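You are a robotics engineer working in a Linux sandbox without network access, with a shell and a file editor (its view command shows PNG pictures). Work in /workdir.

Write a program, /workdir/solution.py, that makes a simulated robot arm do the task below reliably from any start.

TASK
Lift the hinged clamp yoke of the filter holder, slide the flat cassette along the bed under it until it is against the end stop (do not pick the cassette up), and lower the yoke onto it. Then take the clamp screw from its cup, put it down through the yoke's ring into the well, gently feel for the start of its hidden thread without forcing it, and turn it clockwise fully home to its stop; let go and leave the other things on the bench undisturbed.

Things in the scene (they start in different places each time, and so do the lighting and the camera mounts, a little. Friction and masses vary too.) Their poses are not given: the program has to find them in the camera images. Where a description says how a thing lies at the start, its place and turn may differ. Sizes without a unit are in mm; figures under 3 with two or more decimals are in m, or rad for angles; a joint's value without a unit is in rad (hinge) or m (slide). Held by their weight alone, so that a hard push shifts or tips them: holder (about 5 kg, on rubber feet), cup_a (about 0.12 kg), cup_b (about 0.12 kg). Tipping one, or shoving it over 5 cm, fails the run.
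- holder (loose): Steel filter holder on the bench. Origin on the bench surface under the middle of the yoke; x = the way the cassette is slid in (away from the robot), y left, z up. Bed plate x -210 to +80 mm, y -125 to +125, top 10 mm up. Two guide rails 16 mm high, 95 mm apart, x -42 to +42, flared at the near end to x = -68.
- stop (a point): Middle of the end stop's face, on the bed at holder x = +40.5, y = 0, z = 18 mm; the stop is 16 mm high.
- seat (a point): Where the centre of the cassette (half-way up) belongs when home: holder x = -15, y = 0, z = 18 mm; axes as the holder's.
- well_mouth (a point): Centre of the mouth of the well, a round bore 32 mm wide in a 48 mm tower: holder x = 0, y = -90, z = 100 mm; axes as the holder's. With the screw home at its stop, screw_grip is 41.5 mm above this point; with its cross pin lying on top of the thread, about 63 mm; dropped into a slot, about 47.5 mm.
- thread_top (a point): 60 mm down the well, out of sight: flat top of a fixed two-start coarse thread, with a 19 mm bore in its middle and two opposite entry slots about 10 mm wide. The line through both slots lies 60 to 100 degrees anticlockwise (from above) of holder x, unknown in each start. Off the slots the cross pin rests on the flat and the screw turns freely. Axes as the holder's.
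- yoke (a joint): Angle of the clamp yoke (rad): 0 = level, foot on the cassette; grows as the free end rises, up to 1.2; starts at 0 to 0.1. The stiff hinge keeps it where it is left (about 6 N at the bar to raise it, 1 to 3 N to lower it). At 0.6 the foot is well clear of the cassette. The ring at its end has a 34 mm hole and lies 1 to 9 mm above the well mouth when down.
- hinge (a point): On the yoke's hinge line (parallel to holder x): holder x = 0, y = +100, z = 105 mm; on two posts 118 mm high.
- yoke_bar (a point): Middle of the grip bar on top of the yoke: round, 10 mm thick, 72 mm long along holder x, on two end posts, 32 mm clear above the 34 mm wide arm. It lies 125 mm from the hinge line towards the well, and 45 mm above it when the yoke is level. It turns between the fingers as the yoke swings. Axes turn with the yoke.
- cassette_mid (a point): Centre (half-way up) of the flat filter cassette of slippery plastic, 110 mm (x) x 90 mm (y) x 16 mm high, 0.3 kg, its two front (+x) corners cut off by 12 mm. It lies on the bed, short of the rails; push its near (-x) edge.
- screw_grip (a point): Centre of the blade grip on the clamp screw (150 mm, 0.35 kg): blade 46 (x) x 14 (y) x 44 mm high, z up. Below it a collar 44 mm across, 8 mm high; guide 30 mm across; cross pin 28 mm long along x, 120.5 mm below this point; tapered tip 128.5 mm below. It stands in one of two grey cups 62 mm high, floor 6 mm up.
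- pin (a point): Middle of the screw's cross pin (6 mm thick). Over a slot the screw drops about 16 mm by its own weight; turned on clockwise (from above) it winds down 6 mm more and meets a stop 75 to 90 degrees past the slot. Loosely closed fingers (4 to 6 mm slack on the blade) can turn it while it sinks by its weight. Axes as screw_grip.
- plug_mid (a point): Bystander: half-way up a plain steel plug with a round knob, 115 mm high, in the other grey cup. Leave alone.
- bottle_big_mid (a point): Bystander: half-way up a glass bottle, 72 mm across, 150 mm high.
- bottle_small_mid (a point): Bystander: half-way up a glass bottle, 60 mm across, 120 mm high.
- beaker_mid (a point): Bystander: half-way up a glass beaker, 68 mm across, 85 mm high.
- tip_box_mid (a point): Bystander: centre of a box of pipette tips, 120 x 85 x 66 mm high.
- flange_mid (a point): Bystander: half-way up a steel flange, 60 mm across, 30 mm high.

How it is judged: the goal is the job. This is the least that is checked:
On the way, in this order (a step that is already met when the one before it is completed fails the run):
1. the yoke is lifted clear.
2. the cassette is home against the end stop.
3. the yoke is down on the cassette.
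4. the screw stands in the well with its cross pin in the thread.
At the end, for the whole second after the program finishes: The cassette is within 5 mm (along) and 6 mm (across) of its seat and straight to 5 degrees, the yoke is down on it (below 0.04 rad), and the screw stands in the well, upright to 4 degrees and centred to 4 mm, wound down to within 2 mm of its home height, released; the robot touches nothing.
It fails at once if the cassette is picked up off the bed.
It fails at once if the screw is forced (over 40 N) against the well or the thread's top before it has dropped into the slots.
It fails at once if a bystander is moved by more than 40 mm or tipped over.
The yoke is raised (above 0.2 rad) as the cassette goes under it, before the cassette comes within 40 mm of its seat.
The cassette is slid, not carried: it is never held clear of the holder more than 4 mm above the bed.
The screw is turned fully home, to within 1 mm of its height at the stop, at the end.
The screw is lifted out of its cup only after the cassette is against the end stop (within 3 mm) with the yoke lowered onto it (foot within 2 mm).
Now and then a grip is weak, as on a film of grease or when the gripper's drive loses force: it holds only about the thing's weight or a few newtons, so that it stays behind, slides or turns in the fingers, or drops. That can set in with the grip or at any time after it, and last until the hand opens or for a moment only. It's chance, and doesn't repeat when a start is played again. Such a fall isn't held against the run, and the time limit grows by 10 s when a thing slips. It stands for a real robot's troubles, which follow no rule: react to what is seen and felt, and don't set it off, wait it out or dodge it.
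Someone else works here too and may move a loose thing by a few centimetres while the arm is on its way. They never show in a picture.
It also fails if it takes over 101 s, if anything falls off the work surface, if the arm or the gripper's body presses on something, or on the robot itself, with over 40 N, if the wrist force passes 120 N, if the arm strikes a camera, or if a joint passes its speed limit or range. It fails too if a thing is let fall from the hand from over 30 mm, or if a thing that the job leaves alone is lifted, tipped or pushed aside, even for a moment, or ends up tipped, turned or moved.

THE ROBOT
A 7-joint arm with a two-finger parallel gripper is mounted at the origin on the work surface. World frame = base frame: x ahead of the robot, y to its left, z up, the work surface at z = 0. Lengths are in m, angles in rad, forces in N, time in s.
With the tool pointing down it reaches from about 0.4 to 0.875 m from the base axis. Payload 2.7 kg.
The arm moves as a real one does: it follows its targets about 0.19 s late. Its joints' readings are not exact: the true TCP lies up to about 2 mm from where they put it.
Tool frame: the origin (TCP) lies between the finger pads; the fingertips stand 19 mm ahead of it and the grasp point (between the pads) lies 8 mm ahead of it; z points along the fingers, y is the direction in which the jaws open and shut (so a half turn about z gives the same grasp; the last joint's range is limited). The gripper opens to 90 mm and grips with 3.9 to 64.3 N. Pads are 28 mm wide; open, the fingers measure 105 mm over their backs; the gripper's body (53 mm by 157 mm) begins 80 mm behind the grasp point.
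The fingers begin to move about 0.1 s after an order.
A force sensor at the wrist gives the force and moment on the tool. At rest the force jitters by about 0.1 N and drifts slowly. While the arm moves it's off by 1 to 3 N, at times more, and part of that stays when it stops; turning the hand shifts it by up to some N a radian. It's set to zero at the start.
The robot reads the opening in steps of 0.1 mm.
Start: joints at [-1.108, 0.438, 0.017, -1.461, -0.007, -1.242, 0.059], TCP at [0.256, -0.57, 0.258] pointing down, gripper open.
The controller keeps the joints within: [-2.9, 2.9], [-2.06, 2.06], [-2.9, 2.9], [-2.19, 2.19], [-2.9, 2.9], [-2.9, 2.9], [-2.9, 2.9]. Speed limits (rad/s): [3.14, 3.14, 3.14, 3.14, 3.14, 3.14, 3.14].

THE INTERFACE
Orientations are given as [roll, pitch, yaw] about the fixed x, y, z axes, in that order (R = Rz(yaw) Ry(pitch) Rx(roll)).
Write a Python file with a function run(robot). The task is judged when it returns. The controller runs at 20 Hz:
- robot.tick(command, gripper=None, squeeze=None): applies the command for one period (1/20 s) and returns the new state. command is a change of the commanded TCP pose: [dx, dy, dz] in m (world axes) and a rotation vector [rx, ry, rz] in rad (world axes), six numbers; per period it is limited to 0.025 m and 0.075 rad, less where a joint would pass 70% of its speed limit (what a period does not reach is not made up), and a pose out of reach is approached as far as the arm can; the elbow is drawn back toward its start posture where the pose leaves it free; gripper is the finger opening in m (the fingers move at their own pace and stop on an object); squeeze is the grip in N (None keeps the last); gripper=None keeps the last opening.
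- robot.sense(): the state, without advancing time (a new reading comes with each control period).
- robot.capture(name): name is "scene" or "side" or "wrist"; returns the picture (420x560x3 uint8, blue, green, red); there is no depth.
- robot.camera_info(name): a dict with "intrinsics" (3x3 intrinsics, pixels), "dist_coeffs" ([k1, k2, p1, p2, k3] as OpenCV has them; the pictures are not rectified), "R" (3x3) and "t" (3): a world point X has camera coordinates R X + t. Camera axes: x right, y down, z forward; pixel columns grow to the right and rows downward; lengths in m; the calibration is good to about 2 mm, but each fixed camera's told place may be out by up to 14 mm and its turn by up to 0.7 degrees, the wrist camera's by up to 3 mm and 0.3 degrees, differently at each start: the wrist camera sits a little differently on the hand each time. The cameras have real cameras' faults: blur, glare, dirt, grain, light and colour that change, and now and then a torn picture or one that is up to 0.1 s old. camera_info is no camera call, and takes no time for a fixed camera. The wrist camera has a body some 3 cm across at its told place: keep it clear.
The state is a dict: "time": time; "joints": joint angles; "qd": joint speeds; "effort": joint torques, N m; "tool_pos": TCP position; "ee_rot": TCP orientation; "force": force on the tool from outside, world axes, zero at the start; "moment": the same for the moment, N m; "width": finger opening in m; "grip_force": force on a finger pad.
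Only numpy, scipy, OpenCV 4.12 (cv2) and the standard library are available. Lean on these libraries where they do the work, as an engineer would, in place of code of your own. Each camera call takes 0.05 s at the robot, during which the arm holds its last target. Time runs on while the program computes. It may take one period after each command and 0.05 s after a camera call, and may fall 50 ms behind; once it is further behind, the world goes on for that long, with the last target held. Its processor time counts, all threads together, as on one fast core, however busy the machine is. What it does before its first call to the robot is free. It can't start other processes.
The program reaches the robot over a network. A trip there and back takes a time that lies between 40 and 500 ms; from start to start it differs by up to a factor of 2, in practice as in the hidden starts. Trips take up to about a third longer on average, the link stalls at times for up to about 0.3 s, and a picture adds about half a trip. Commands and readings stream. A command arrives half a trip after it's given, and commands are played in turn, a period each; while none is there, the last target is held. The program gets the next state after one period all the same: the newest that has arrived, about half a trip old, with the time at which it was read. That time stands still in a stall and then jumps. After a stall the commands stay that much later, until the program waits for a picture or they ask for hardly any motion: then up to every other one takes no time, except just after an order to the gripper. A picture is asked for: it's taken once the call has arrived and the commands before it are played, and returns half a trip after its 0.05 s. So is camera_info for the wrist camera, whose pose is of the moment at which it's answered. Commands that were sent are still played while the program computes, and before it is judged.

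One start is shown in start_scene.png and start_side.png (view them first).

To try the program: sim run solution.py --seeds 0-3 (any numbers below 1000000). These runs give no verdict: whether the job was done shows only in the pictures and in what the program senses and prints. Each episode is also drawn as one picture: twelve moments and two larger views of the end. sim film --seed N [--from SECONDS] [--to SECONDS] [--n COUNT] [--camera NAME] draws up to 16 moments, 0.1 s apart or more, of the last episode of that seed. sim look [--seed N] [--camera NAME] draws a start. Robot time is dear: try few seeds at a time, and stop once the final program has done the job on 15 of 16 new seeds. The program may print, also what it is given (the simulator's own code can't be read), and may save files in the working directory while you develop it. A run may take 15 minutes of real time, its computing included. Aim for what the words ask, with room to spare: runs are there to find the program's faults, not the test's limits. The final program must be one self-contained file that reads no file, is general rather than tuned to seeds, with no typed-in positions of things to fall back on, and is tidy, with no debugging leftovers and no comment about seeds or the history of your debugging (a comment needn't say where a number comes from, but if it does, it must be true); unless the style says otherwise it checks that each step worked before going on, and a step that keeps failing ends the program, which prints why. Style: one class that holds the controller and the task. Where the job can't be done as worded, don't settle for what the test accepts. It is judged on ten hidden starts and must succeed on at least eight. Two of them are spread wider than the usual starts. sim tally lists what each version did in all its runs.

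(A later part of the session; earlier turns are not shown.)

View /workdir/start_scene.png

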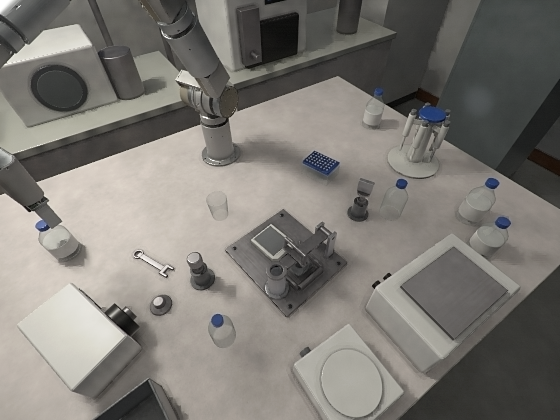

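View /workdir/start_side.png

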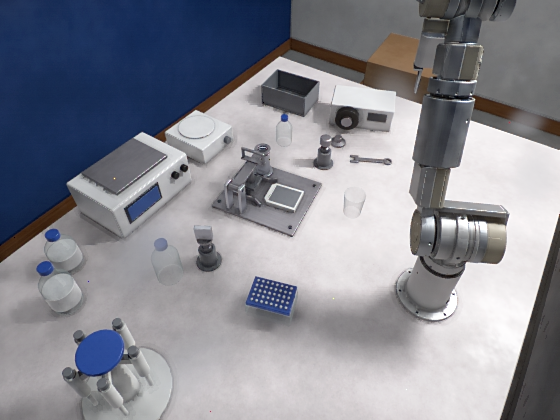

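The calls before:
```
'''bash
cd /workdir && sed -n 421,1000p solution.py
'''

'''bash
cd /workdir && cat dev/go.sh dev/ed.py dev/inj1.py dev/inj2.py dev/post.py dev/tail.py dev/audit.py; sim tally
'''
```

```text
def identify_cup(view, place):
    """Fit both a screw and a plug in a cup at this place; merit says how likely it is to be the screw."""
    shifts = grid(*[span(0.009, 0.0015)] * 2, [0], [0], [0], span(0.09, 0.09))
    leans = grid([0], [0], [0], *[span(0.11, 0.011)] * 2, span(0.09, 0.09))
    start = best(view, screw_scene, grid([place[0]], [place[1]], [0], [0], [0], np.arange(12) * np.pi / 12),
                 np.vstack([shifts, leans]), slack=1)
    spread = (0.005, 0.005, 0.001, 0.02, 0.02, 0.2)
    x, (cup, screw) = refine(view, screw_scene, start, spread)
    _, (_, plug) = refine(view, plug_scene, (*place, 0, 0, 0), spread[:5])
    return SimpleNamespace(x=x, cup=cup, screw=screw, plug=plug, merit=cup + screw - plug)


def find_cups(view, centres, half, count):
    """Search squares about the centres for up to count cups."""
    tried, scores = scan(view, cup_scene, centres, grid(*[span(half, 0.004)] * 2), most=90)
    found = []
    for _ in range(count):
        place = tried[np.argmax(scores)]
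        scores[np.linalg.norm(tried - place, axis=1) < 0.05] = -1
        place, (support,) = refine(view, cup_scene, place, (0.01, 0.01), (3, 2))
        if support > 0.2:
            found.append(identify_cup(view, place))
    return found


def fit_held_screw(view, last):
    """The screw's pose in the hand, and whether it has slipped from last, which takes clear evidence."""
    def scene(x):
        return [(SCREW, view.tool @ pose(*x) @ last)]

    def fit(anchors, steps):
        tried, scores = scan(view, scene, anchors, steps, slack=1)
        spread = (0.002, 0.0007, 0.0007, 0.004, 0.01, 0.005)
        x, (support,) = refine(view, scene, tried[np.argmax(scores)], spread, (2, 1.5, 1.5))
        return pose(*x) @ last, np.array([scores.max(), support])

    kept, kept_marks = fit([np.zeros(6)],
                           grid(span(0.004, 0.0005), [0], span(0.001, 0.001), [0], span(0.03, 0.005), [0]))
    slid, slid_marks = fit(grid([0], [0], [0.008, 0.024], [0], span(0.16, 0.08), [0]),
                           grid(span(0.008, 0.001), [0], span(0.008, 0.001), [0], span(0.04, 0.01), [0]))
    return (slid, True) if np.all(slid_marks > 1.15 * kept_marks) else (kept, False)


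def fit_screw_in_well(view, holder):
    """The screw's grip height over the well's mouth, its angle on the holder, and the support."""
    depth = 0.07    # it can rock a little about a point this far down the well
    pivot = holder_frame(holder) @ pose(*WELL - (0, 0, depth))
    view = hiding(view, holder_scene(holder)[:2])

    def scene(x):
        return [(SCREW, pivot @ pose(roll=x[0], pitch=x[1]) @ pose(z=depth + x[2], yaw=x[3]))]

    start = best(view, scene, grid([0], [0], [0.045, 0.06], span(np.pi / 2, np.pi / 18)),
                 grid(*[span(0.016, 0.008)] * 2, span(0.008, 0.001), span(0.07, 0.035)), slack=1, most=120)
    x, (support,) = refine(view, scene, start, (0.005, 0.005, 0.005, 0.1), (2.5, 2, 1.5))
    return x[2], x[3], support


# ---------------------------------------------------------------- controller and task

class FilterClampTask:
    """Poses of the hand are vectors as tool_pose() takes them. A step that keeps failing raises RuntimeError."""

    def __init__(self, robot):
        self.robot = robot
        self.state = robot.sense()
        self.q = tool_vector(pose(*self.state["tool_pos"], *self.state["ee_rot"]), 0.0)    # as commanded
        self.opening, self.squeeze = 0.09, 20.0
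        self.wrenches = [np.zeros(6)]    # the latest readings of force and moment
        self.lens = None
        self.camera = None               # the wrist camera's pose in the tool's frame
        self.holder = None               # the parameters of holder_scene()
        self.cups = []                   # where the screw may be, the likeliest first
        self.screw_in_hand = None

    def run(self):
        self.calibrate_camera()
        self.survey()
        self.lift_yoke()
        self.say("the yoke is up")
        self.slide_cassette()
        self.say("the cassette is home")
        self.lower_yoke()
        self.say("the yoke is down")
        self.bring_screw()
        self.say("the screw is in the well")
        self.wind_screw()
        self.say("the screw is home")

    def say(self, text):
        print(f"{self.state['time']:5.1f} s  {text}")

    # ---- motion

    def measured(self):
        return tool_vector(pose(*self.state["tool_pos"], *self.state["ee_rot"]), self.q[5])

    def wrench(self, periods=2):
        return np.mean(self.wrenches[-periods:], 0)

    def tick(self, q=None):
        """Command pose q, or the last one again, for a period."""
        q = self.q if q is None else np.array(q, float)
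        turn = Rotation.from_matrix(tool_pose(q)[:3, :3] @ tool_pose(self.q)[:3, :3].T).as_rotvec()
        self.state = self.robot.tick([*(q - self.q)[:3], *turn], gripper=self.opening, squeeze=self.squeeze)
        self.q = q
        self.wrenches = self.wrenches[-9:] + [np.r_[self.state["force"], self.state["moment"]]]

    def hold(self, seconds):
        for _ in range(round(seconds / PERIOD)):
            self.tick()

    def move(self, *waypoints, speed=0.35, turn_rate=1.35, ramp=0.45, guard=25.0):
        """Follow straight legs with smoothed ends and corners; on a force over guard, back off and return False."""
        points = np.vstack([self.q, *waypoints])
        legs = np.diff(points, axis=0)
        times = np.maximum(np.linalg.norm(legs[:, :3], axis=1) / speed, np.linalg.norm(legs[:, 3:], axis=1) / turn_rate)
        times = np.r_[0, np.cumsum(times + 1e-6)]
        window = np.hanning(round(ramp / PERIOD) + 2)[1:-1]
        clock = np.arange(2 - len(window), times[-1] / PERIOD + len(window)) * PERIOD
        path = np.column_stack([np.convolve(np.interp(clock, times, c), window / window.sum(), "valid")
                                for c in points.T])
        zero = self.wrench(4)
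        for n, q in enumerate(path):
            self.tick(q)
            if np.linalg.norm((self.wrench() - zero)[:3]) > guard:
                for back in path[n::-1][:14]:
                    self.tick(back)
                return False
        return True

    def travel(self, *waypoints, **options):
        """A move that should touch nothing."""
        if not self.move(*waypoints, **options):
            raise RuntimeError("something is in the arm's way")

    def reach(self, *waypoints, speed=0.08, guard=6.0):
        """A slow move that ends among things; returns whether it got there without pressing on one."""
        if not self.move(*waypoints, speed=speed, ramp=0.3, guard=guard):
            return False
        self.hold(0.2)
        return True

    def settle(self):
        """Wait until the readings show the arm at rest."""
        still = 0
        for n in range(40):
            time, before = self.state["time"], self.measured()
            self.tick()
            if self.state["time"] > time:
                rate = np.abs((self.measured() - before) * LEVER).max() / (self.state["time"] - time)
                still = still + 1 if rate < 0.008 else 0
            if still >= 2 and n >= (5 if self.is_at(self.measured(), 0.002) else 20):
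                return

    def set_fingers(self, opening, squeeze=None):
        """Move the fingers and wait for them to stop."""
        self.opening, self.squeeze = opening, squeeze or self.squeeze
        start, still = self.state["width"], 0
        for n in range(50):
            time, before = self.state["time"], self.state["width"]
            self.tick()
            if self.state["time"] > time:
                still = still + 1 if abs(self.state["width"] - before) < 0.25 * MM else 0
            if still >= 2 and (n > 18 or abs(self.state["width"] - start) > MM):
                return

    def holding(self, thickness):
        return abs(self.state["width"] - thickness) < 0.004

    def is_at(self, q, tolerance):
        return np.abs((q - self.q) * LEVER).max() < tolerance

    def at_height(self, z):
        return np.r_[self.q[:2], z, self.q[3:]]

    def on_holder(self, point, yaw=0.0):
        """The hand pointing down at a point of the holder, turned by yaw from its x axis."""
        return np.r_[apply(holder_frame(self.holder), point), 0, 0, self.holder[3] + yaw]

    def skew(self, point):
        """The angle from the arm's direction, at a point of the holder, to the holder's x axis."""
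        return wrap(self.holder[3] - direction(self.on_holder(point)))

    # ---- seeing

    def look(self):
        """A wrist picture, with the arm at rest and free."""
        self.settle()
        before = self.measured()
        view = make_view(self.robot.capture("wrist"), *self.lens)
        self.state = self.robot.sense()
        view.tool = tool_pose(0.25 * before + 0.75 * self.measured())
        view.from_world = np.linalg.inv(view.tool @ self.camera)
        view.occluders = [(gripper(2 * round(self.state["width"] / MM / 2)), np.linalg.inv(self.camera))]
        # The summed commands run ahead of the arm's own target if one of them was out of reach.
        self.q = self.q + (self.measured() - self.q) * (0.2 if self.is_at(self.measured(), 0.006) else 1.0)
        return view

    def calibrate_camera(self):
        """Correct the wrist camera's told pose by where two pictures agree that it sees the fingers."""
        info = self.robot.camera_info("wrist")
        self.lens = np.asarray(info["intrinsics"], float), np.asarray(info["dist_coeffs"], float)
        told = np.vstack([np.c_[info["R"], info["t"]], (0, 0, 0, 1)]) @ tool_pose(self.q)
        fingers = gripper(self.state["width"] / MM, weight=1.0)
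        shifts = grid(*[span(0.005, 0.0005)] * 2, span(0.003, 0.001), [0], [0], [0])

        def scene(x):
            return [(fingers, pose(*x) @ told)]

        fits = []
        for _ in range(2 * TRIES):
            view = make_view(self.robot.capture("wrist"), *self.lens)
            start = best(view, scene, [np.zeros(6)], shifts, slack=1)
            x, (support,) = refine(view, scene, start, (0.003,) * 3 + (0.002,) * 3, (2.5, 2, 1.5))
            for earlier in fits:
                if support > 0.25 and np.linalg.norm((earlier - x)[:3]) < MM:
                    self.camera = np.linalg.inv(pose(*(earlier + x) / 2) @ told)
                    return
            fits.append(x)
        raise RuntimeError("the wrist camera does not show the fingers")

    def survey(self):
        """From high over the middle of the arm's reach, find the holder and the cups."""
        self.opening = 0.0
        self.travel(self.at_height(TRAVEL_Z), (0.55, 0, 0.59, 0, 0, 0), speed=0.42)
        for _ in range(TRIES):
            view = self.look()
            (x, y, yaw), support = find_bed(view)
            if support > 0.3:
                self.holder = np.array([x, y, 0, yaw, 0, 0, 0, 0])
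                self.note_cups(view)
                return
        raise RuntimeError("the holder is not to be seen")

    def note_cups(self, view):
        """Add what may be the screw in its cup, within the arm's reach and off the holder, to the candidates."""
        centres = grid(np.arange(0.15, 0.9, 0.12), span(0.72, 0.12))
        radius = np.linalg.norm(centres, axis=1)
        uv = project(view, apply(view.from_world, np.c_[centres, np.zeros(len(centres))]))
        keep = (radius > 0.3) & (radius < 0.92) & np.all((uv > 0) & (uv < view.gradient.shape[1::-1]), 1)
        for found in find_cups(view, centres[keep], 0.06, 5):
            x, y, _ = apply(np.linalg.inv(holder_frame(self.holder)), found.x[:3])
            on_bed = -0.21 < x < 0.08 and abs(y) < 0.125
            if found.merit > 0.5 and not on_bed and 0.35 < np.hypot(*found.x[:2]) < 0.88:
                self.cups.append(found)
        self.cups.sort(key=lambda found: -found.merit)

    def see_holder(self, yoke=None, cassette=None, view=None):
        """Update the holder from the view, or from new pictures; see fit_holder() for yoke and cassette."""
        needed = (0.25, 0 if yoke is None else 0.25, 0 if cassette is None else 0.33)
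        for _ in range(TRIES):
            x, support = fit_holder(view or self.look(), self.holder, yoke, cassette)
            if np.all(support >= needed):
                self.holder = x
                return
            view = None
        raise RuntimeError("lost sight of the holder, its yoke or the cassette")

    # ---- the yoke

    def lift_yoke(self):
        self.opening = BAR_OPENING
        self.travel(self.over_holder(0.27), speed=0.4)
        self.see_holder(yoke=ANY_ANGLE[:2], cassette=ON_THE_BED)
        self.set_yoke(YOKE_OPEN, lambda angle, landed: angle > 0.8)

    def lower_yoke(self):
        self.set_yoke(-0.045, lambda angle, landed: landed and angle < 0.03)
        self.holder[4] = 0.0

    def over_holder(self, z):
        """A pose from which the whole holder shows, the yoke's ring somewhat from the side."""
        return self.on_holder((-0.05, 0.04, z))

    def at_bar(self, angle, height=0.0):
        return self.on_holder(apply(pose(*HINGE, roll=-angle), BAR) + (0, 0, 0.003 + height))

    def set_yoke(self, goal, done):
        """Swing the yoke towards goal and look at it, until done(angle seen, whether it was felt to land)."""
        for _ in range(TRIES):
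            zero = self.wrench(4)
            landed = self.grasp_bar() and self.swing_yoke(goal, zero)
            self.set_fingers(BAR_OPENING)
            z = np.clip(self.q[2] + 0.095, 0.26, TRAVEL_Z + 0.01)
            self.travel(self.at_height(z - 0.02), self.over_holder(z), speed=0.3)
            self.see_holder(yoke=ANY_ANGLE)
            if done(self.holder[4], landed):
                return
            self.say(f"the yoke is at {self.holder[4]:.2f} rad; trying again")
        raise RuntimeError("the yoke will not go where it should")

    def grasp_bar(self):
        """From above the yoke, close the fingers on its bar; returns whether they hold it."""
        self.opening, hover = BAR_OPENING, 0.035
        for _ in range(TRIES):
            angle = self.holder[4]
            if not self.move(self.at_bar(angle, hover + 0.02), self.at_bar(angle, hover), speed=0.2, guard=15.0):
                return False
            self.see_holder(yoke=[angle])
            if self.is_at(self.at_bar(self.holder[4], hover), 0.008):
                break
        if not self.reach(self.at_bar(self.holder[4], hover), self.at_bar(self.holder[4]), guard=8.0):
            return False
        self.set_fingers(0.0, 18.0)
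        return self.holding(0.010)

    def swing_yoke(self, goal, zero):
        """Take the bar round the hinge, yielding to radial force; returns whether the yoke was felt to land."""
        frame = holder_frame(self.holder)
        angle, rate, give = self.holder[4], 0.0, 0.0
        raising = goal > angle
        while abs(goal - angle) > 1e-3:
            top = 0.55 if raising else np.clip(3.0 * (angle - 0.04), 0.055, 0.55)
            rate = min(rate + 0.1, top, 0.08 + 2.0 * np.sqrt(abs(goal - angle)), abs(goal - angle) / PERIOD)
            angle += rate * PERIOD * (1 if raising else -1)
            q = self.at_bar(angle)
            radial = q[:3] - apply(frame, HINGE)
            radial /= np.linalg.norm(radial)
            force = (self.wrench() - zero)[:3]
            give += 0.04 * MM * beyond(force @ radial, 3.0)
            self.tick(q + shift(*give * radial))
            landed = not raising and angle < 0.02 and force @ np.cross(radial, frame[:3, 0]) > 6.5
            if landed or not self.holding(0.010) or np.linalg.norm(force) > 28:
                self.tick(np.r_[self.measured()[:3], self.q[3:]] + shift(z=0.001))
                return landed
        self.hold(0.2)
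        return False

    # ---- the cassette

    def slide_cassette(self):
        # The camera must face the robot to pass the yoke, and the last joint stops short of a half turn.
        skew = self.skew((-0.14, 0, 0))
        yaw = (-1 if skew > 0 else 1) * min(np.pi, YAW_RANGE + abs(skew))
        self.opening = 0.0
        self.travel(self.on_holder((-0.10, 0, TRAVEL_Z), 0.6 * yaw), self.on_holder((-0.11, 0, 0.30), yaw))
        for _ in range(TRIES):
            self.see_holder(cassette=ON_THE_BED)
            home = self.push_cassette(yaw)
            back = self.q + shift(*-0.02 * holder_frame(self.holder)[:3, 0])
            way_out = [back, back + shift(z=0.07), self.on_holder((-0.12, 0, 0.23), yaw),
                       self.on_holder((-0.10, 0, 0.315), 0.9 * yaw)]
            if home:
                self.travel(*way_out, self.on_holder((-0.08, 0.02, TRAVEL_Z), 0.5 * yaw),
                            self.at_bar(self.holder[4], 0.08))
                return
            self.say("the cassette is not home; trying again")
            self.travel(*way_out)
        raise RuntimeError("the cassette will not go home")

    def pushing(self, x, y, yaw):
        """The hand with the leading edge of its shut fingers at this place on the holder, just over the bed."""
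        edge = (-0.014, 0, FINGERTIP - 0.006)
        contact = apply(holder_frame(self.holder), (x, y, 0.021))
        ahead, left = holder_frame(self.holder)[:3, :2].T
        # Close to the base, the hand leans outwards to keep the wrist within reach.
        short = np.sqrt(WRIST_MIN_RADIUS ** 2 - (contact @ left) ** 2) - (contact @ ahead + edge[0])
        lean = np.arcsin(max(0.0, short) / WRIST_TO_TIP)
        q = np.r_[0, 0, 0, lean * left[:2], self.holder[3] + yaw]
        return q + shift(*contact - apply(tool_pose(q), edge))

    def push_cassette(self, yaw):
        """Get behind the cassette, push it to the stop and square it; returns whether it is seen home."""
        x, y, turn = self.holder[5:]
        y += 0.5 * CASSETTE_HALF * np.sin(turn)    # off its centre, so as to straighten it
        edge = x - CASSETTE_HALF * (np.cos(turn) + 1.5 * np.sin(turn) * np.tan(turn))
        home = SEAT_X - CASSETTE_HALF
        way = [(min(edge, home) - 0.012, y), (min(edge + 0.04, home - 0.004), y), (min(edge + 0.08, home - 0.002), 0)]
        start = self.pushing(*way[0], yaw)
        self.travel(start + shift(z=0.16), start + shift(z=0.035))
        if not self.reach(start, guard=8.0):
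            return False
        zero = self.wrench(3)
        for nudges_left in (2, 1, 0):
            if not self.push_along(way, yaw, zero):
                return False
            self.see_holder(cassette=NEAR_THE_SEAT)
            x, _, turn = self.holder[5:]
            if x > SEAT_X - 0.002 and abs(turn) < (0.03 if nudges_left else 0.075):
                return True
            y = way[-1][1]    # it is wedged askew: press again and draw its tail into line
            way = [(home - 0.003, y), (home + 0.001, y), (home + 0.004, y + 0.085 * turn)]
        return False

    def push_along(self, way, yaw, zero):
        """Push through the way's points on the holder and on; returns whether that ended at the stop."""
        ahead, home = holder_frame(self.holder)[:3, 0], SEAT_X - CASSETTE_HALF
        xs, ys = np.transpose(way)
        x, speed = xs[0], 0.0
        while x < home + 0.010:
            speed = min(speed + 0.01, np.clip(2.5 * (home - 0.002 - x), 0.010, 0.07))
            x += speed * PERIOD
            self.tick(self.pushing(x, np.interp(x, xs, ys), yaw))
            force = (self.wrench() - zero)[:3]
            resisted = -force @ ahead > (4.5 if x > max(xs[-1], home - 0.002) else 12.0)
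            if resisted or np.linalg.norm(force) > 20:
                eased = min(x - 0.4 * speed, home) - 0.003
                self.tick(self.pushing(eased, np.interp(x, xs, ys), yaw))
                return x > home - 0.002
        return False

    # ---- the screw

    def bring_screw(self):
        """Get the screw into the well, and the fingers round its blade."""
        for _ in range(TRIES):
            self.pick_screw()
            if self.insert_screw():
                return
            self.say("the screw has left the hand")
            self.set_fingers(BLADE_OPENING)
            seen = self.see_screw_in_well()
            if seen and self.reach_for_blade(seen.angle):
                return
        raise RuntimeError("the screw keeps slipping from the hand")

    def over_screw(self, x, height, back=0.0):
        """The hand in line with the blade and this high over it, so placed that closing stands it upright."""
        along = np.array([np.cos(x[5]), np.sin(x[5]), 0])
        grip = x[:3] + (0, 0, GRIP_IN_CUP)
        grip += along * (along @ (screw_scene(x)[1][1][:3, 3] - grip))
        near = np.linalg.norm(self.q[:2] - grip[:2]) < 0.1 and abs(wrap(x[5] - self.q[5], np.pi)) < 0.2
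        middle = self.q[5] if near else direction(grip) + 0.95    # on the way to the angle needed at the well
        yaw = middle + wrap(x[5] - middle, np.pi)
        return np.r_[grip + (-back * np.cos(yaw), -back * np.sin(yaw), GRASP_HEIGHT + height), 0, 0, yaw]

    def see_screw(self, x):
        """The screw in its cup within some cm of x, as screw_scene() takes it, or None."""
        for _ in range(2):
            for found in find_cups(self.look(), [x[:2]], 0.07, 1):
                if found.cup > 0.3 and found.screw > max(0.3, found.plug):
                    return found.x
        return None

    def find_screw(self):
        """Visit the candidate cups, then look further round the bench, until the screw shows close up."""
        for side in (-0.75, 0.75, None):
            while self.cups:
                self.travel(self.at_height(max(self.q[2], 0.27)), self.over_screw(self.cups[0].x, 0.135, back=0.02))
                x = self.see_screw(self.cups[0].x)
                if x is not None:
                    self.cups[0].x = x
                    return x
                self.cups.pop(0)
            if side:
                self.travel(self.at_height(max(self.q[2], 0.27)),
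                            (0.55 * np.cos(side), 0.55 * np.sin(side), 0.45, 0, 0, side))
                self.note_cups(self.look())
        raise RuntimeError("the screw is not to be seen standing in a cup or in the well")

    def see_held_screw(self, view):
        self.screw_in_hand, slipped = fit_held_screw(view, self.screw_in_hand)
        if slipped:
            self.say("the screw has slipped in the fingers")

    def pick_screw(self):
        """Lift the screw most of the way out of its cup; if it stays behind or slips, take hold of it anew."""
        for _ in range(TRIES):
            self.opening = BLADE_OPENING
            x = self.find_screw()
            self.travel(self.over_screw(x, 0.06), speed=0.25)
            x = self.see_screw(x)
            if x is None or not self.reach(self.over_screw(x, 0.055), self.over_screw(x, 0)):
                continue
            empty, grasp = self.wrench(3), self.q
            self.set_fingers(0.0, SCREW_SQUEEZE)
            lean = x[4] * np.cos(grasp[5]) - x[3] * np.sin(grasp[5])    # in the blade's plane, where it stays
            self.screw_in_hand = pose(z=GRASP_HEIGHT, roll=np.pi, pitch=-lean)
            # Slowly at first, as the arm swerves on starting and would drag the cup by the screw's guide.
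            if (self.holding(BLADE) and self.move(grasp + shift(z=0.011), speed=0.014, ramp=0.15, guard=15.0)
                    and self.move(grasp + shift(z=0.045), speed=0.09, guard=15.0)):
                view = self.look()
                if self.holding(BLADE):
                    self.see_held_screw(view)
                    weight, slip = (empty - self.wrench(4))[2], self.screw_in_hand[2, 3] - GRASP_HEIGHT
                    if weight > 1.5 and slip < 0.008 and self.state["grip_force"] > SCREW_SQUEEZE / 2:
                        return
                    self.reach(grasp + shift(z=max(slip, 0) + 0.002), speed=0.04, guard=5.0)
            self.say("no firm hold of the screw; trying again")
            self.set_fingers(BLADE_OPENING)
        raise RuntimeError("cannot get a firm hold of the screw")

    def screw_at(self, height, yaw):
        """The hand that holds the screw upright on the well's axis, its grip this high over the mouth."""
        screw = holder_frame(self.holder) @ pose(*WELL + (0, 0, height), yaw=yaw)
        return tool_vector(screw @ np.linalg.inv(self.screw_in_hand), self.holder[3] + yaw)

    def insert_screw(self):
        """Carry the screw to the well and lower it to the thread; returns False if it left the hand."""
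        yaw, hover = min(ENTRY_ANGLE, YAW_RANGE - self.skew(WELL)), SCREW_TIP + 0.025
        along_pin = shift(np.cos(self.holder[3] + yaw), np.sin(self.holder[3] + yaw))
        clear = self.screw_at(SCREW_TIP + 0.085, yaw)
        self.travel(self.at_height(clear[2]), clear, self.screw_at(hover + 0.008, yaw), speed=0.32, ramp=0.55)
        for offset in (0.0, 0.0015, -0.0015, 0.003, -0.003):
            for _ in range(TRIES):
                view = self.look()
                if not self.holding(BLADE):
                    return False
                self.see_held_screw(view)
                self.see_holder(view=hiding(view, [(SCREW, view.tool @ self.screw_in_hand)]))
                aim = self.screw_at(hover, yaw) + offset * along_pin
                aligned = self.is_at(np.r_[aim[:2], self.q[2], aim[3:]], 0.0015)
                self.travel(aim, speed=0.06, ramp=0.25)
                if aligned:
                    break
            height = self.lower_screw(hover, yaw, offset * along_pin)
            if not self.holding(BLADE):
                return False
            if height < GRIP_ON_THREAD + 0.014:
                return True
            self.say("the screw caught on its way down; trying again")
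            self.move(self.at_height(aim[2]), speed=0.08, ramp=0.1, guard=35.0)
        raise RuntimeError("the screw will not go down the well")

    def lower_screw(self, height, yaw, offset):
        """Sink, yielding sideways, until the pin is just over the thread or something touches; returns the height."""
        zero = self.wrench(5)
        while height > GRIP_ON_THREAD + 0.003 and self.holding(BLADE):
            height -= np.clip(2 * (height - GRIP_ON_THREAD), 0.012, 0.027) * PERIOD
            force = (self.wrench() - zero)[:3]
            offset = offset + shift(*0.05 * MM * beyond(force[:2], 1.5))
            self.tick(self.screw_at(height, yaw) + offset)
            if force[2] > 5 or np.linalg.norm(force) > 15:
                self.tick(self.at_height(self.measured()[2]))
                break
        return height

    def over_well(self, height, yaw=None):
        return self.on_holder(WELL + (0, 0, height), self.q[5] - self.holder[3] if yaw is None else yaw)

    def see_screw_in_well(self):
        """Rise and look: the screw's grip height and angle in the well, or None if it does not show there."""
        self.travel(self.at_height(max(self.q[2], 0.225)), self.over_well(0.14), speed=0.2)
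        view = self.look()
        self.see_holder(view=view)
        height, angle, support = fit_screw_in_well(view, self.holder)
        return SimpleNamespace(height=height, angle=angle) if support > 0.33 else None

    def reach_for_blade(self, angle):
        """Put the open fingers round the blade in the well, wound back as far as the last joint allows."""
        limit = YAW_RANGE - self.skew(WELL)
        yaw = limit - (limit - angle) % np.pi
        self.travel(self.over_well(0.135, yaw))
        self.settle()
        return self.reach(self.over_well(GRIP_ON_THREAD + 0.008, yaw), speed=0.06)

    def turn_screw(self):
        """Turn the screw clockwise in slack fingers, so that it can sink into the slots and wind down.

        Returns whether it met a stop, and at an angle at which the thread's stop can be.
        """
        self.set_fingers(BLADE + SLACK, 14.0)
        self.move(self.over_well(GRIP_ON_THREAD + 0.002), speed=0.02, ramp=0.2, guard=5.0)
        zero, last = self.wrench(3), direction(self.q) - YAW_RANGE

        def near_stop(q):
            return abs(wrap(q[5] + BACKLASH - self.holder[3] - STOP_ANGLE, np.pi)) < STOP_RANGE

        while self.q[5] > last and self.state["width"] < BLADE + 2 * SLACK:
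            self.tick(self.q - (0, 0, 0, 0, 0, (0.35 if near_stop(self.q) else 0.55) * PERIOD))
            if (self.wrench() - zero)[5] > 0.2:
                stop = self.measured()
                self.hold(0.1)
                self.move(np.r_[self.q[:5], stop[5] + 0.08], turn_rate=1.2, ramp=0.1)
                return near_stop(stop)
        return False

    def wind_screw(self):
        """Find the slots, wind the screw home and let go of it."""
        on_blade = True
        for _ in range(TRIES):
            stopped = on_blade and self.turn_screw()
            self.set_fingers(BLADE_OPENING)
            seen = self.see_screw_in_well()
            if stopped and not (seen and seen.height > GRIP_IN_SLOT + 0.006):
                return
            self.say("the screw is not home; taking hold of it again")
            on_blade = seen and self.reach_for_blade(seen.angle)
        raise RuntimeError("the screw will not wind home")
```

```text
#!/bin/bash
cd /workdir; cat solution.py dev/tail.py $2 > dev/rec.py; sim run dev/rec.py --seeds $1
s=open('/workdir/solution.py').read()
def rep(a,b):
    global s
    assert s.count(a)==1,(s.count(a),a)
    s=s.replace(a,b)
def between(a,b,new):
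    global s
    i=s.index(a); j=s.index(b,i); s=s[:i]+new+s[j:]
def save(): open('/workdir/solution.py','w').write(s)
def inject(task, rule):
    real = task.robot
    class P:
        def __getattr__(s, n): return getattr(real, n)
        def tick(s, c, gripper=None, squeeze=None):
            import inspect
            f = inspect.currentframe(); names = []
            while f: names.append(f.f_code.co_name); f = f.f_back
            return real.tick(c, gripper=rule(gripper, names), squeeze=squeeze)
    task.robot = P()
def DEV(task):
    S = dict(bar=0, stay=0, drop=0)
    def rule(g, names):
        if 'swing_yoke' in names and 'lift_yoke' in names and S['bar'] < 2 and task.q[2] > 0.18: S['bar'] = 1; return 0.0125
        if S['bar'] == 1: S['bar'] = 2
        if 'pick_screw' in names and g == 0 and S['stay'] < 2: S['stay'] = 1; return 0.0155 if task.state['tool_pos'][2] < 0.177 else 0.0
        if S['stay'] == 1: S['stay'] = 2
        if 'lower_screw' in names and task.state['tool_pos'][2] < 0.215 and S['drop'] < 6: S['drop'] += 1; return 0.017
        return g
    inject(task, rule)
def inject(task, rule):
    real = task.robot
    class P:
        def __getattr__(s, n): return getattr(real, n)
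        def tick(s, c, gripper=None, squeeze=None):
            import inspect
            f = inspect.currentframe(); names = []
            while f: names.append(f.f_code.co_name); f = f.f_back
            return real.tick(c, gripper=rule(gripper, names), squeeze=squeeze)
    task.robot = P()
def DEV(task):
    S = dict(cup=0, slide=0, picks=0, last=False)
    def rule(g, names):
        now = 'insert_screw' in names
        S['picks'] += now and not S['last']; S['last'] = now
        if now and S['picks'] == 1 and S['cup'] < 8: S['cup'] += 1; return 0.017
        if now and S['picks'] == 2 and task.q[2] > 0.3 and S['slide'] < 1: S['slide'] += 1; return 0.0148
        return g
    inject(task, rule)
def DEV(task):
    inner=task.run
    def go():
        inner(); hs=[]
        for side in (1,-1):
            task.travel(task.on_holder((0.13*side,-0.09+0.06,0.235),-np.pi/2),speed=0.4)
            view=task.look(); task.holder,_=fit_holder(view,task.holder)
            view.occluders += [(m, view.from_world @ T) for m, T in holder_scene(task.holder)[:2]]
            sc=lambda x:[(SCREW,holder_frame(task.holder)@pose(*WELL)@pose(0,x[2],x[0],yaw=x[1]))]
            x=best(view,sc,grid([.045,.06],span(.9,.15),[0]),grid(span(.008,.001),span(.05,.05),span(.002,.001)),slack=1)
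            x,s=refine(view,sc,x,(.005,.1,.002),(2,1.5,1.5)); hs.append(x)
        print('POST height %.1f (views %.1f %.1f) y off %.1f angle %.0f'%((hs[0][0]+hs[1][0])*500,hs[0][0]*1e3,hs[1][0]*1e3,(hs[0][2]+hs[1][2])*500,np.degrees(hs[0][1]+hs[1][1])/2))
    task.run=go

# ---- development recorder
def run(robot):
    import pickle, time, traceback, glob
    np.set_printoptions(precision=4, suppress=True, linewidth=200)
    G = globals(); log = []; views = []; notes = []
    mv, rf = G.setdefault('_mv', make_view), G.setdefault('_rf', refine)
    task = FilterClampTask(robot)
    def make(p, K, d):
        v = mv(p, K, d); v.rec = dict(picture=p, K=K, dist=d, fits=[], state=robot.sense(), camera=task.camera, holder=None if task.holder is None else task.holder.copy(), view=v); views.append(v.rec); return v
    def ref(view, scene, start, spread, *a):
        x, s = rf(view, scene, start, spread, *a)
        names = {id(G[k]): k for k in ('BED', 'BASE', 'YOKE', 'CASSETTE', 'CUP', 'PLUG', 'SCREW')}
        view.rec['fits'].append(([(names.get(id(m), 'HAND'), T) for m, T in scene(x)], x, s)); return x, s
    G['make_view'], G['refine'] = make, ref
    tk, sy = task.tick, task.say
    def tick(q=None):
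        tk(q); log.append((task.q.copy(), task.opening, task.state))
    def say(t): notes.append((task.state['time'], t)); sy(t)
    task.tick, task.say = tick, say
    def spy(name, fmt):
        f = G.setdefault('_' + name, G[name])
        def g(*a, **k):
            r = f(*a, **k); say(fmt(r)); return r
        G[name] = g
    spy('fit_holder', lambda r: f'holder {np.round(r[0], 4)} {np.round(r[1], 2)}')
    spy('find_bed', lambda r: f'bed {np.round(r[0], 3)} {r[1]:.2f}')
    spy('identify_cup', lambda f: f'cup {np.round(f.x, 3)} {f.cup:.2f} {f.screw:.2f} {f.plug:.2f} merit {f.merit:.2f}')
    spy('fit_held_screw', lambda r: f'held {np.round(r[0][:3, 3], 4)} pitch {-r[0][0, 2]:.3f} {r[1]}')
    spy('fit_screw_in_well', lambda r: f'inwell {r[0]:.4f} {np.degrees(r[1]):.0f} {r[2]:.2f}')
    for nm in ('push_along', 'lower_screw', 'turn_screw', 'swing_yoke'):
        def wrapm(nm=nm, f=getattr(task, nm)):
            def g(*a):
                r = f(*a); say(f'{nm} -> {r} F {np.round(task.wrench()[:3], 1)} yaw {np.degrees(task.q[5] - task.holder[3]):.0f}'); return r
            return g
        setattr(task, nm, wrapm())
    G['DEV'](task) if 'DEV' in G else None
    try:
        task.run()
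    except RuntimeError as e:
        task.say(f'stopped: {e}')
    except Exception:
        print(traceback.format_exc())
    finally:
        for r in views:
            v = r.pop('view'); r['from_world'] = v.from_world; r['tool'] = getattr(v, 'tool', None)
        n = len(glob.glob('/workdir/dev/d/r*.pkl'))
        while True:
            try: f = open(f'/workdir/dev/d/r{n:03d}.pkl', 'xb'); break
            except FileExistsError: n += 1
        pickle.dump(dict(log=log, views=views, notes=notes), f); f.close(); print('record', n, 'cpu', round(time.process_time(), 1))
from rv import *
import re
for n in map(int,sys.argv[1:]):
    R=load(n); L=R['log']; N=R['notes']
    segs=[];cur=[]
    for q,o,s in L:
        if o==0 and 0.008<s['width']<0.0146 and (cur or s['grip_force']>10): cur.append((s['time'],s['grip_force']))
        elif cur: segs.append(cur);cur=[]
    g=' '.join(f"{c[0][0]:.0f}-{c[-1][0]:.0f}s:{min(x[1] for x in c[2:] or c):.0f}N" for c in segs)
    num=lambda t:np.array(re.search(r'\[(.*?)\]',t).group(1).split(),float)
    H=np.array([num(t)[:2] for _,t in N if t.startswith(('holder','bed'))]); C=[num(t)[:2] for tt,t in N if t.startswith('cup')]
    late=[num(t)[:2] for tt,t in N if t.startswith('cup') and tt>8]
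    F=np.array([np.linalg.norm(s['force']) for _,_,s in L]);i=F.argmax()
    print(n,g,'| holder',H[0],(np.ptp(H,axis=0)*1000).round(0),'cup',C[0],[int(np.linalg.norm(c-C[0])*1000) for c in late],f"peak {F[i]:.0f}N at {L[i][2]['time']:.1f}",'q4 %.2f q7 %.2f'%(min(s['joints'][3] for _,_,s in L),max(abs(s['joints'][6]) for _,_,s in L)),[t for _,t in N if 'rebas' in t or 'again' in t or 'touch' in t])
version 1, dev/probe1.py: 1 runs, on seeds 0; peak wrist force 1 N, highest fall 0 mm, largest shift of a thing to be left alone 0 mm
version 2, dev/probe2.py: 1 runs, on seeds 0; peak wrist force 2 N, highest fall 0 mm, largest shift of a thing to be left alone 0 mm
version 3, dev/rec.py: 1 runs, on seeds 0; peak wrist force 15 N, highest fall 0 mm, largest shift of a thing to be left alone 0 mm
version 4, dev/rec.py: 1 runs, on seeds 0; peak wrist force 25 N, highest fall 1 mm, largest shift of a thing to be left alone 2 mm
version 5, dev/rec.py: 4 runs, on seeds 1-4; peak wrist force 28 N, highest fall 7 mm, largest shift of a thing to be left alone 6 mm
version 6, dev/rec.py: 1 runs, on seeds 0; peak wrist force 10 N, highest fall 0 mm, largest shift of a thing to be left alone 1 mm
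version 7, dev/rec.py: 4 runs, on seeds 5-8; peak wrist force 16 N, highest fall 0 mm, largest shift of a thing to be left alone 0 mm
version 8, dev/rec.py: 2 runs, on seeds 5-6; peak wrist force 26 N, highest fall 5 mm, largest shift of a thing to be left alone 3 mm
version 9, dev/rec.py: 4 runs, on seeds 7-10; peak wrist force 21 N, highest fall 8 mm, largest shift of a thing to be left alone 2 mm
version 10, dev/rec.py: 1 runs, on seeds 11; peak wrist force 28 N, highest fall 28 mm, largest shift of a thing to be left alone 2 mm
version 11, dev/rec.py: 1 runs, on seeds 12; peak wrist force 29 N, highest fall 25 mm, largest shift of a thing to be left alone 2 mm
The program as it stands hasn't run.
```

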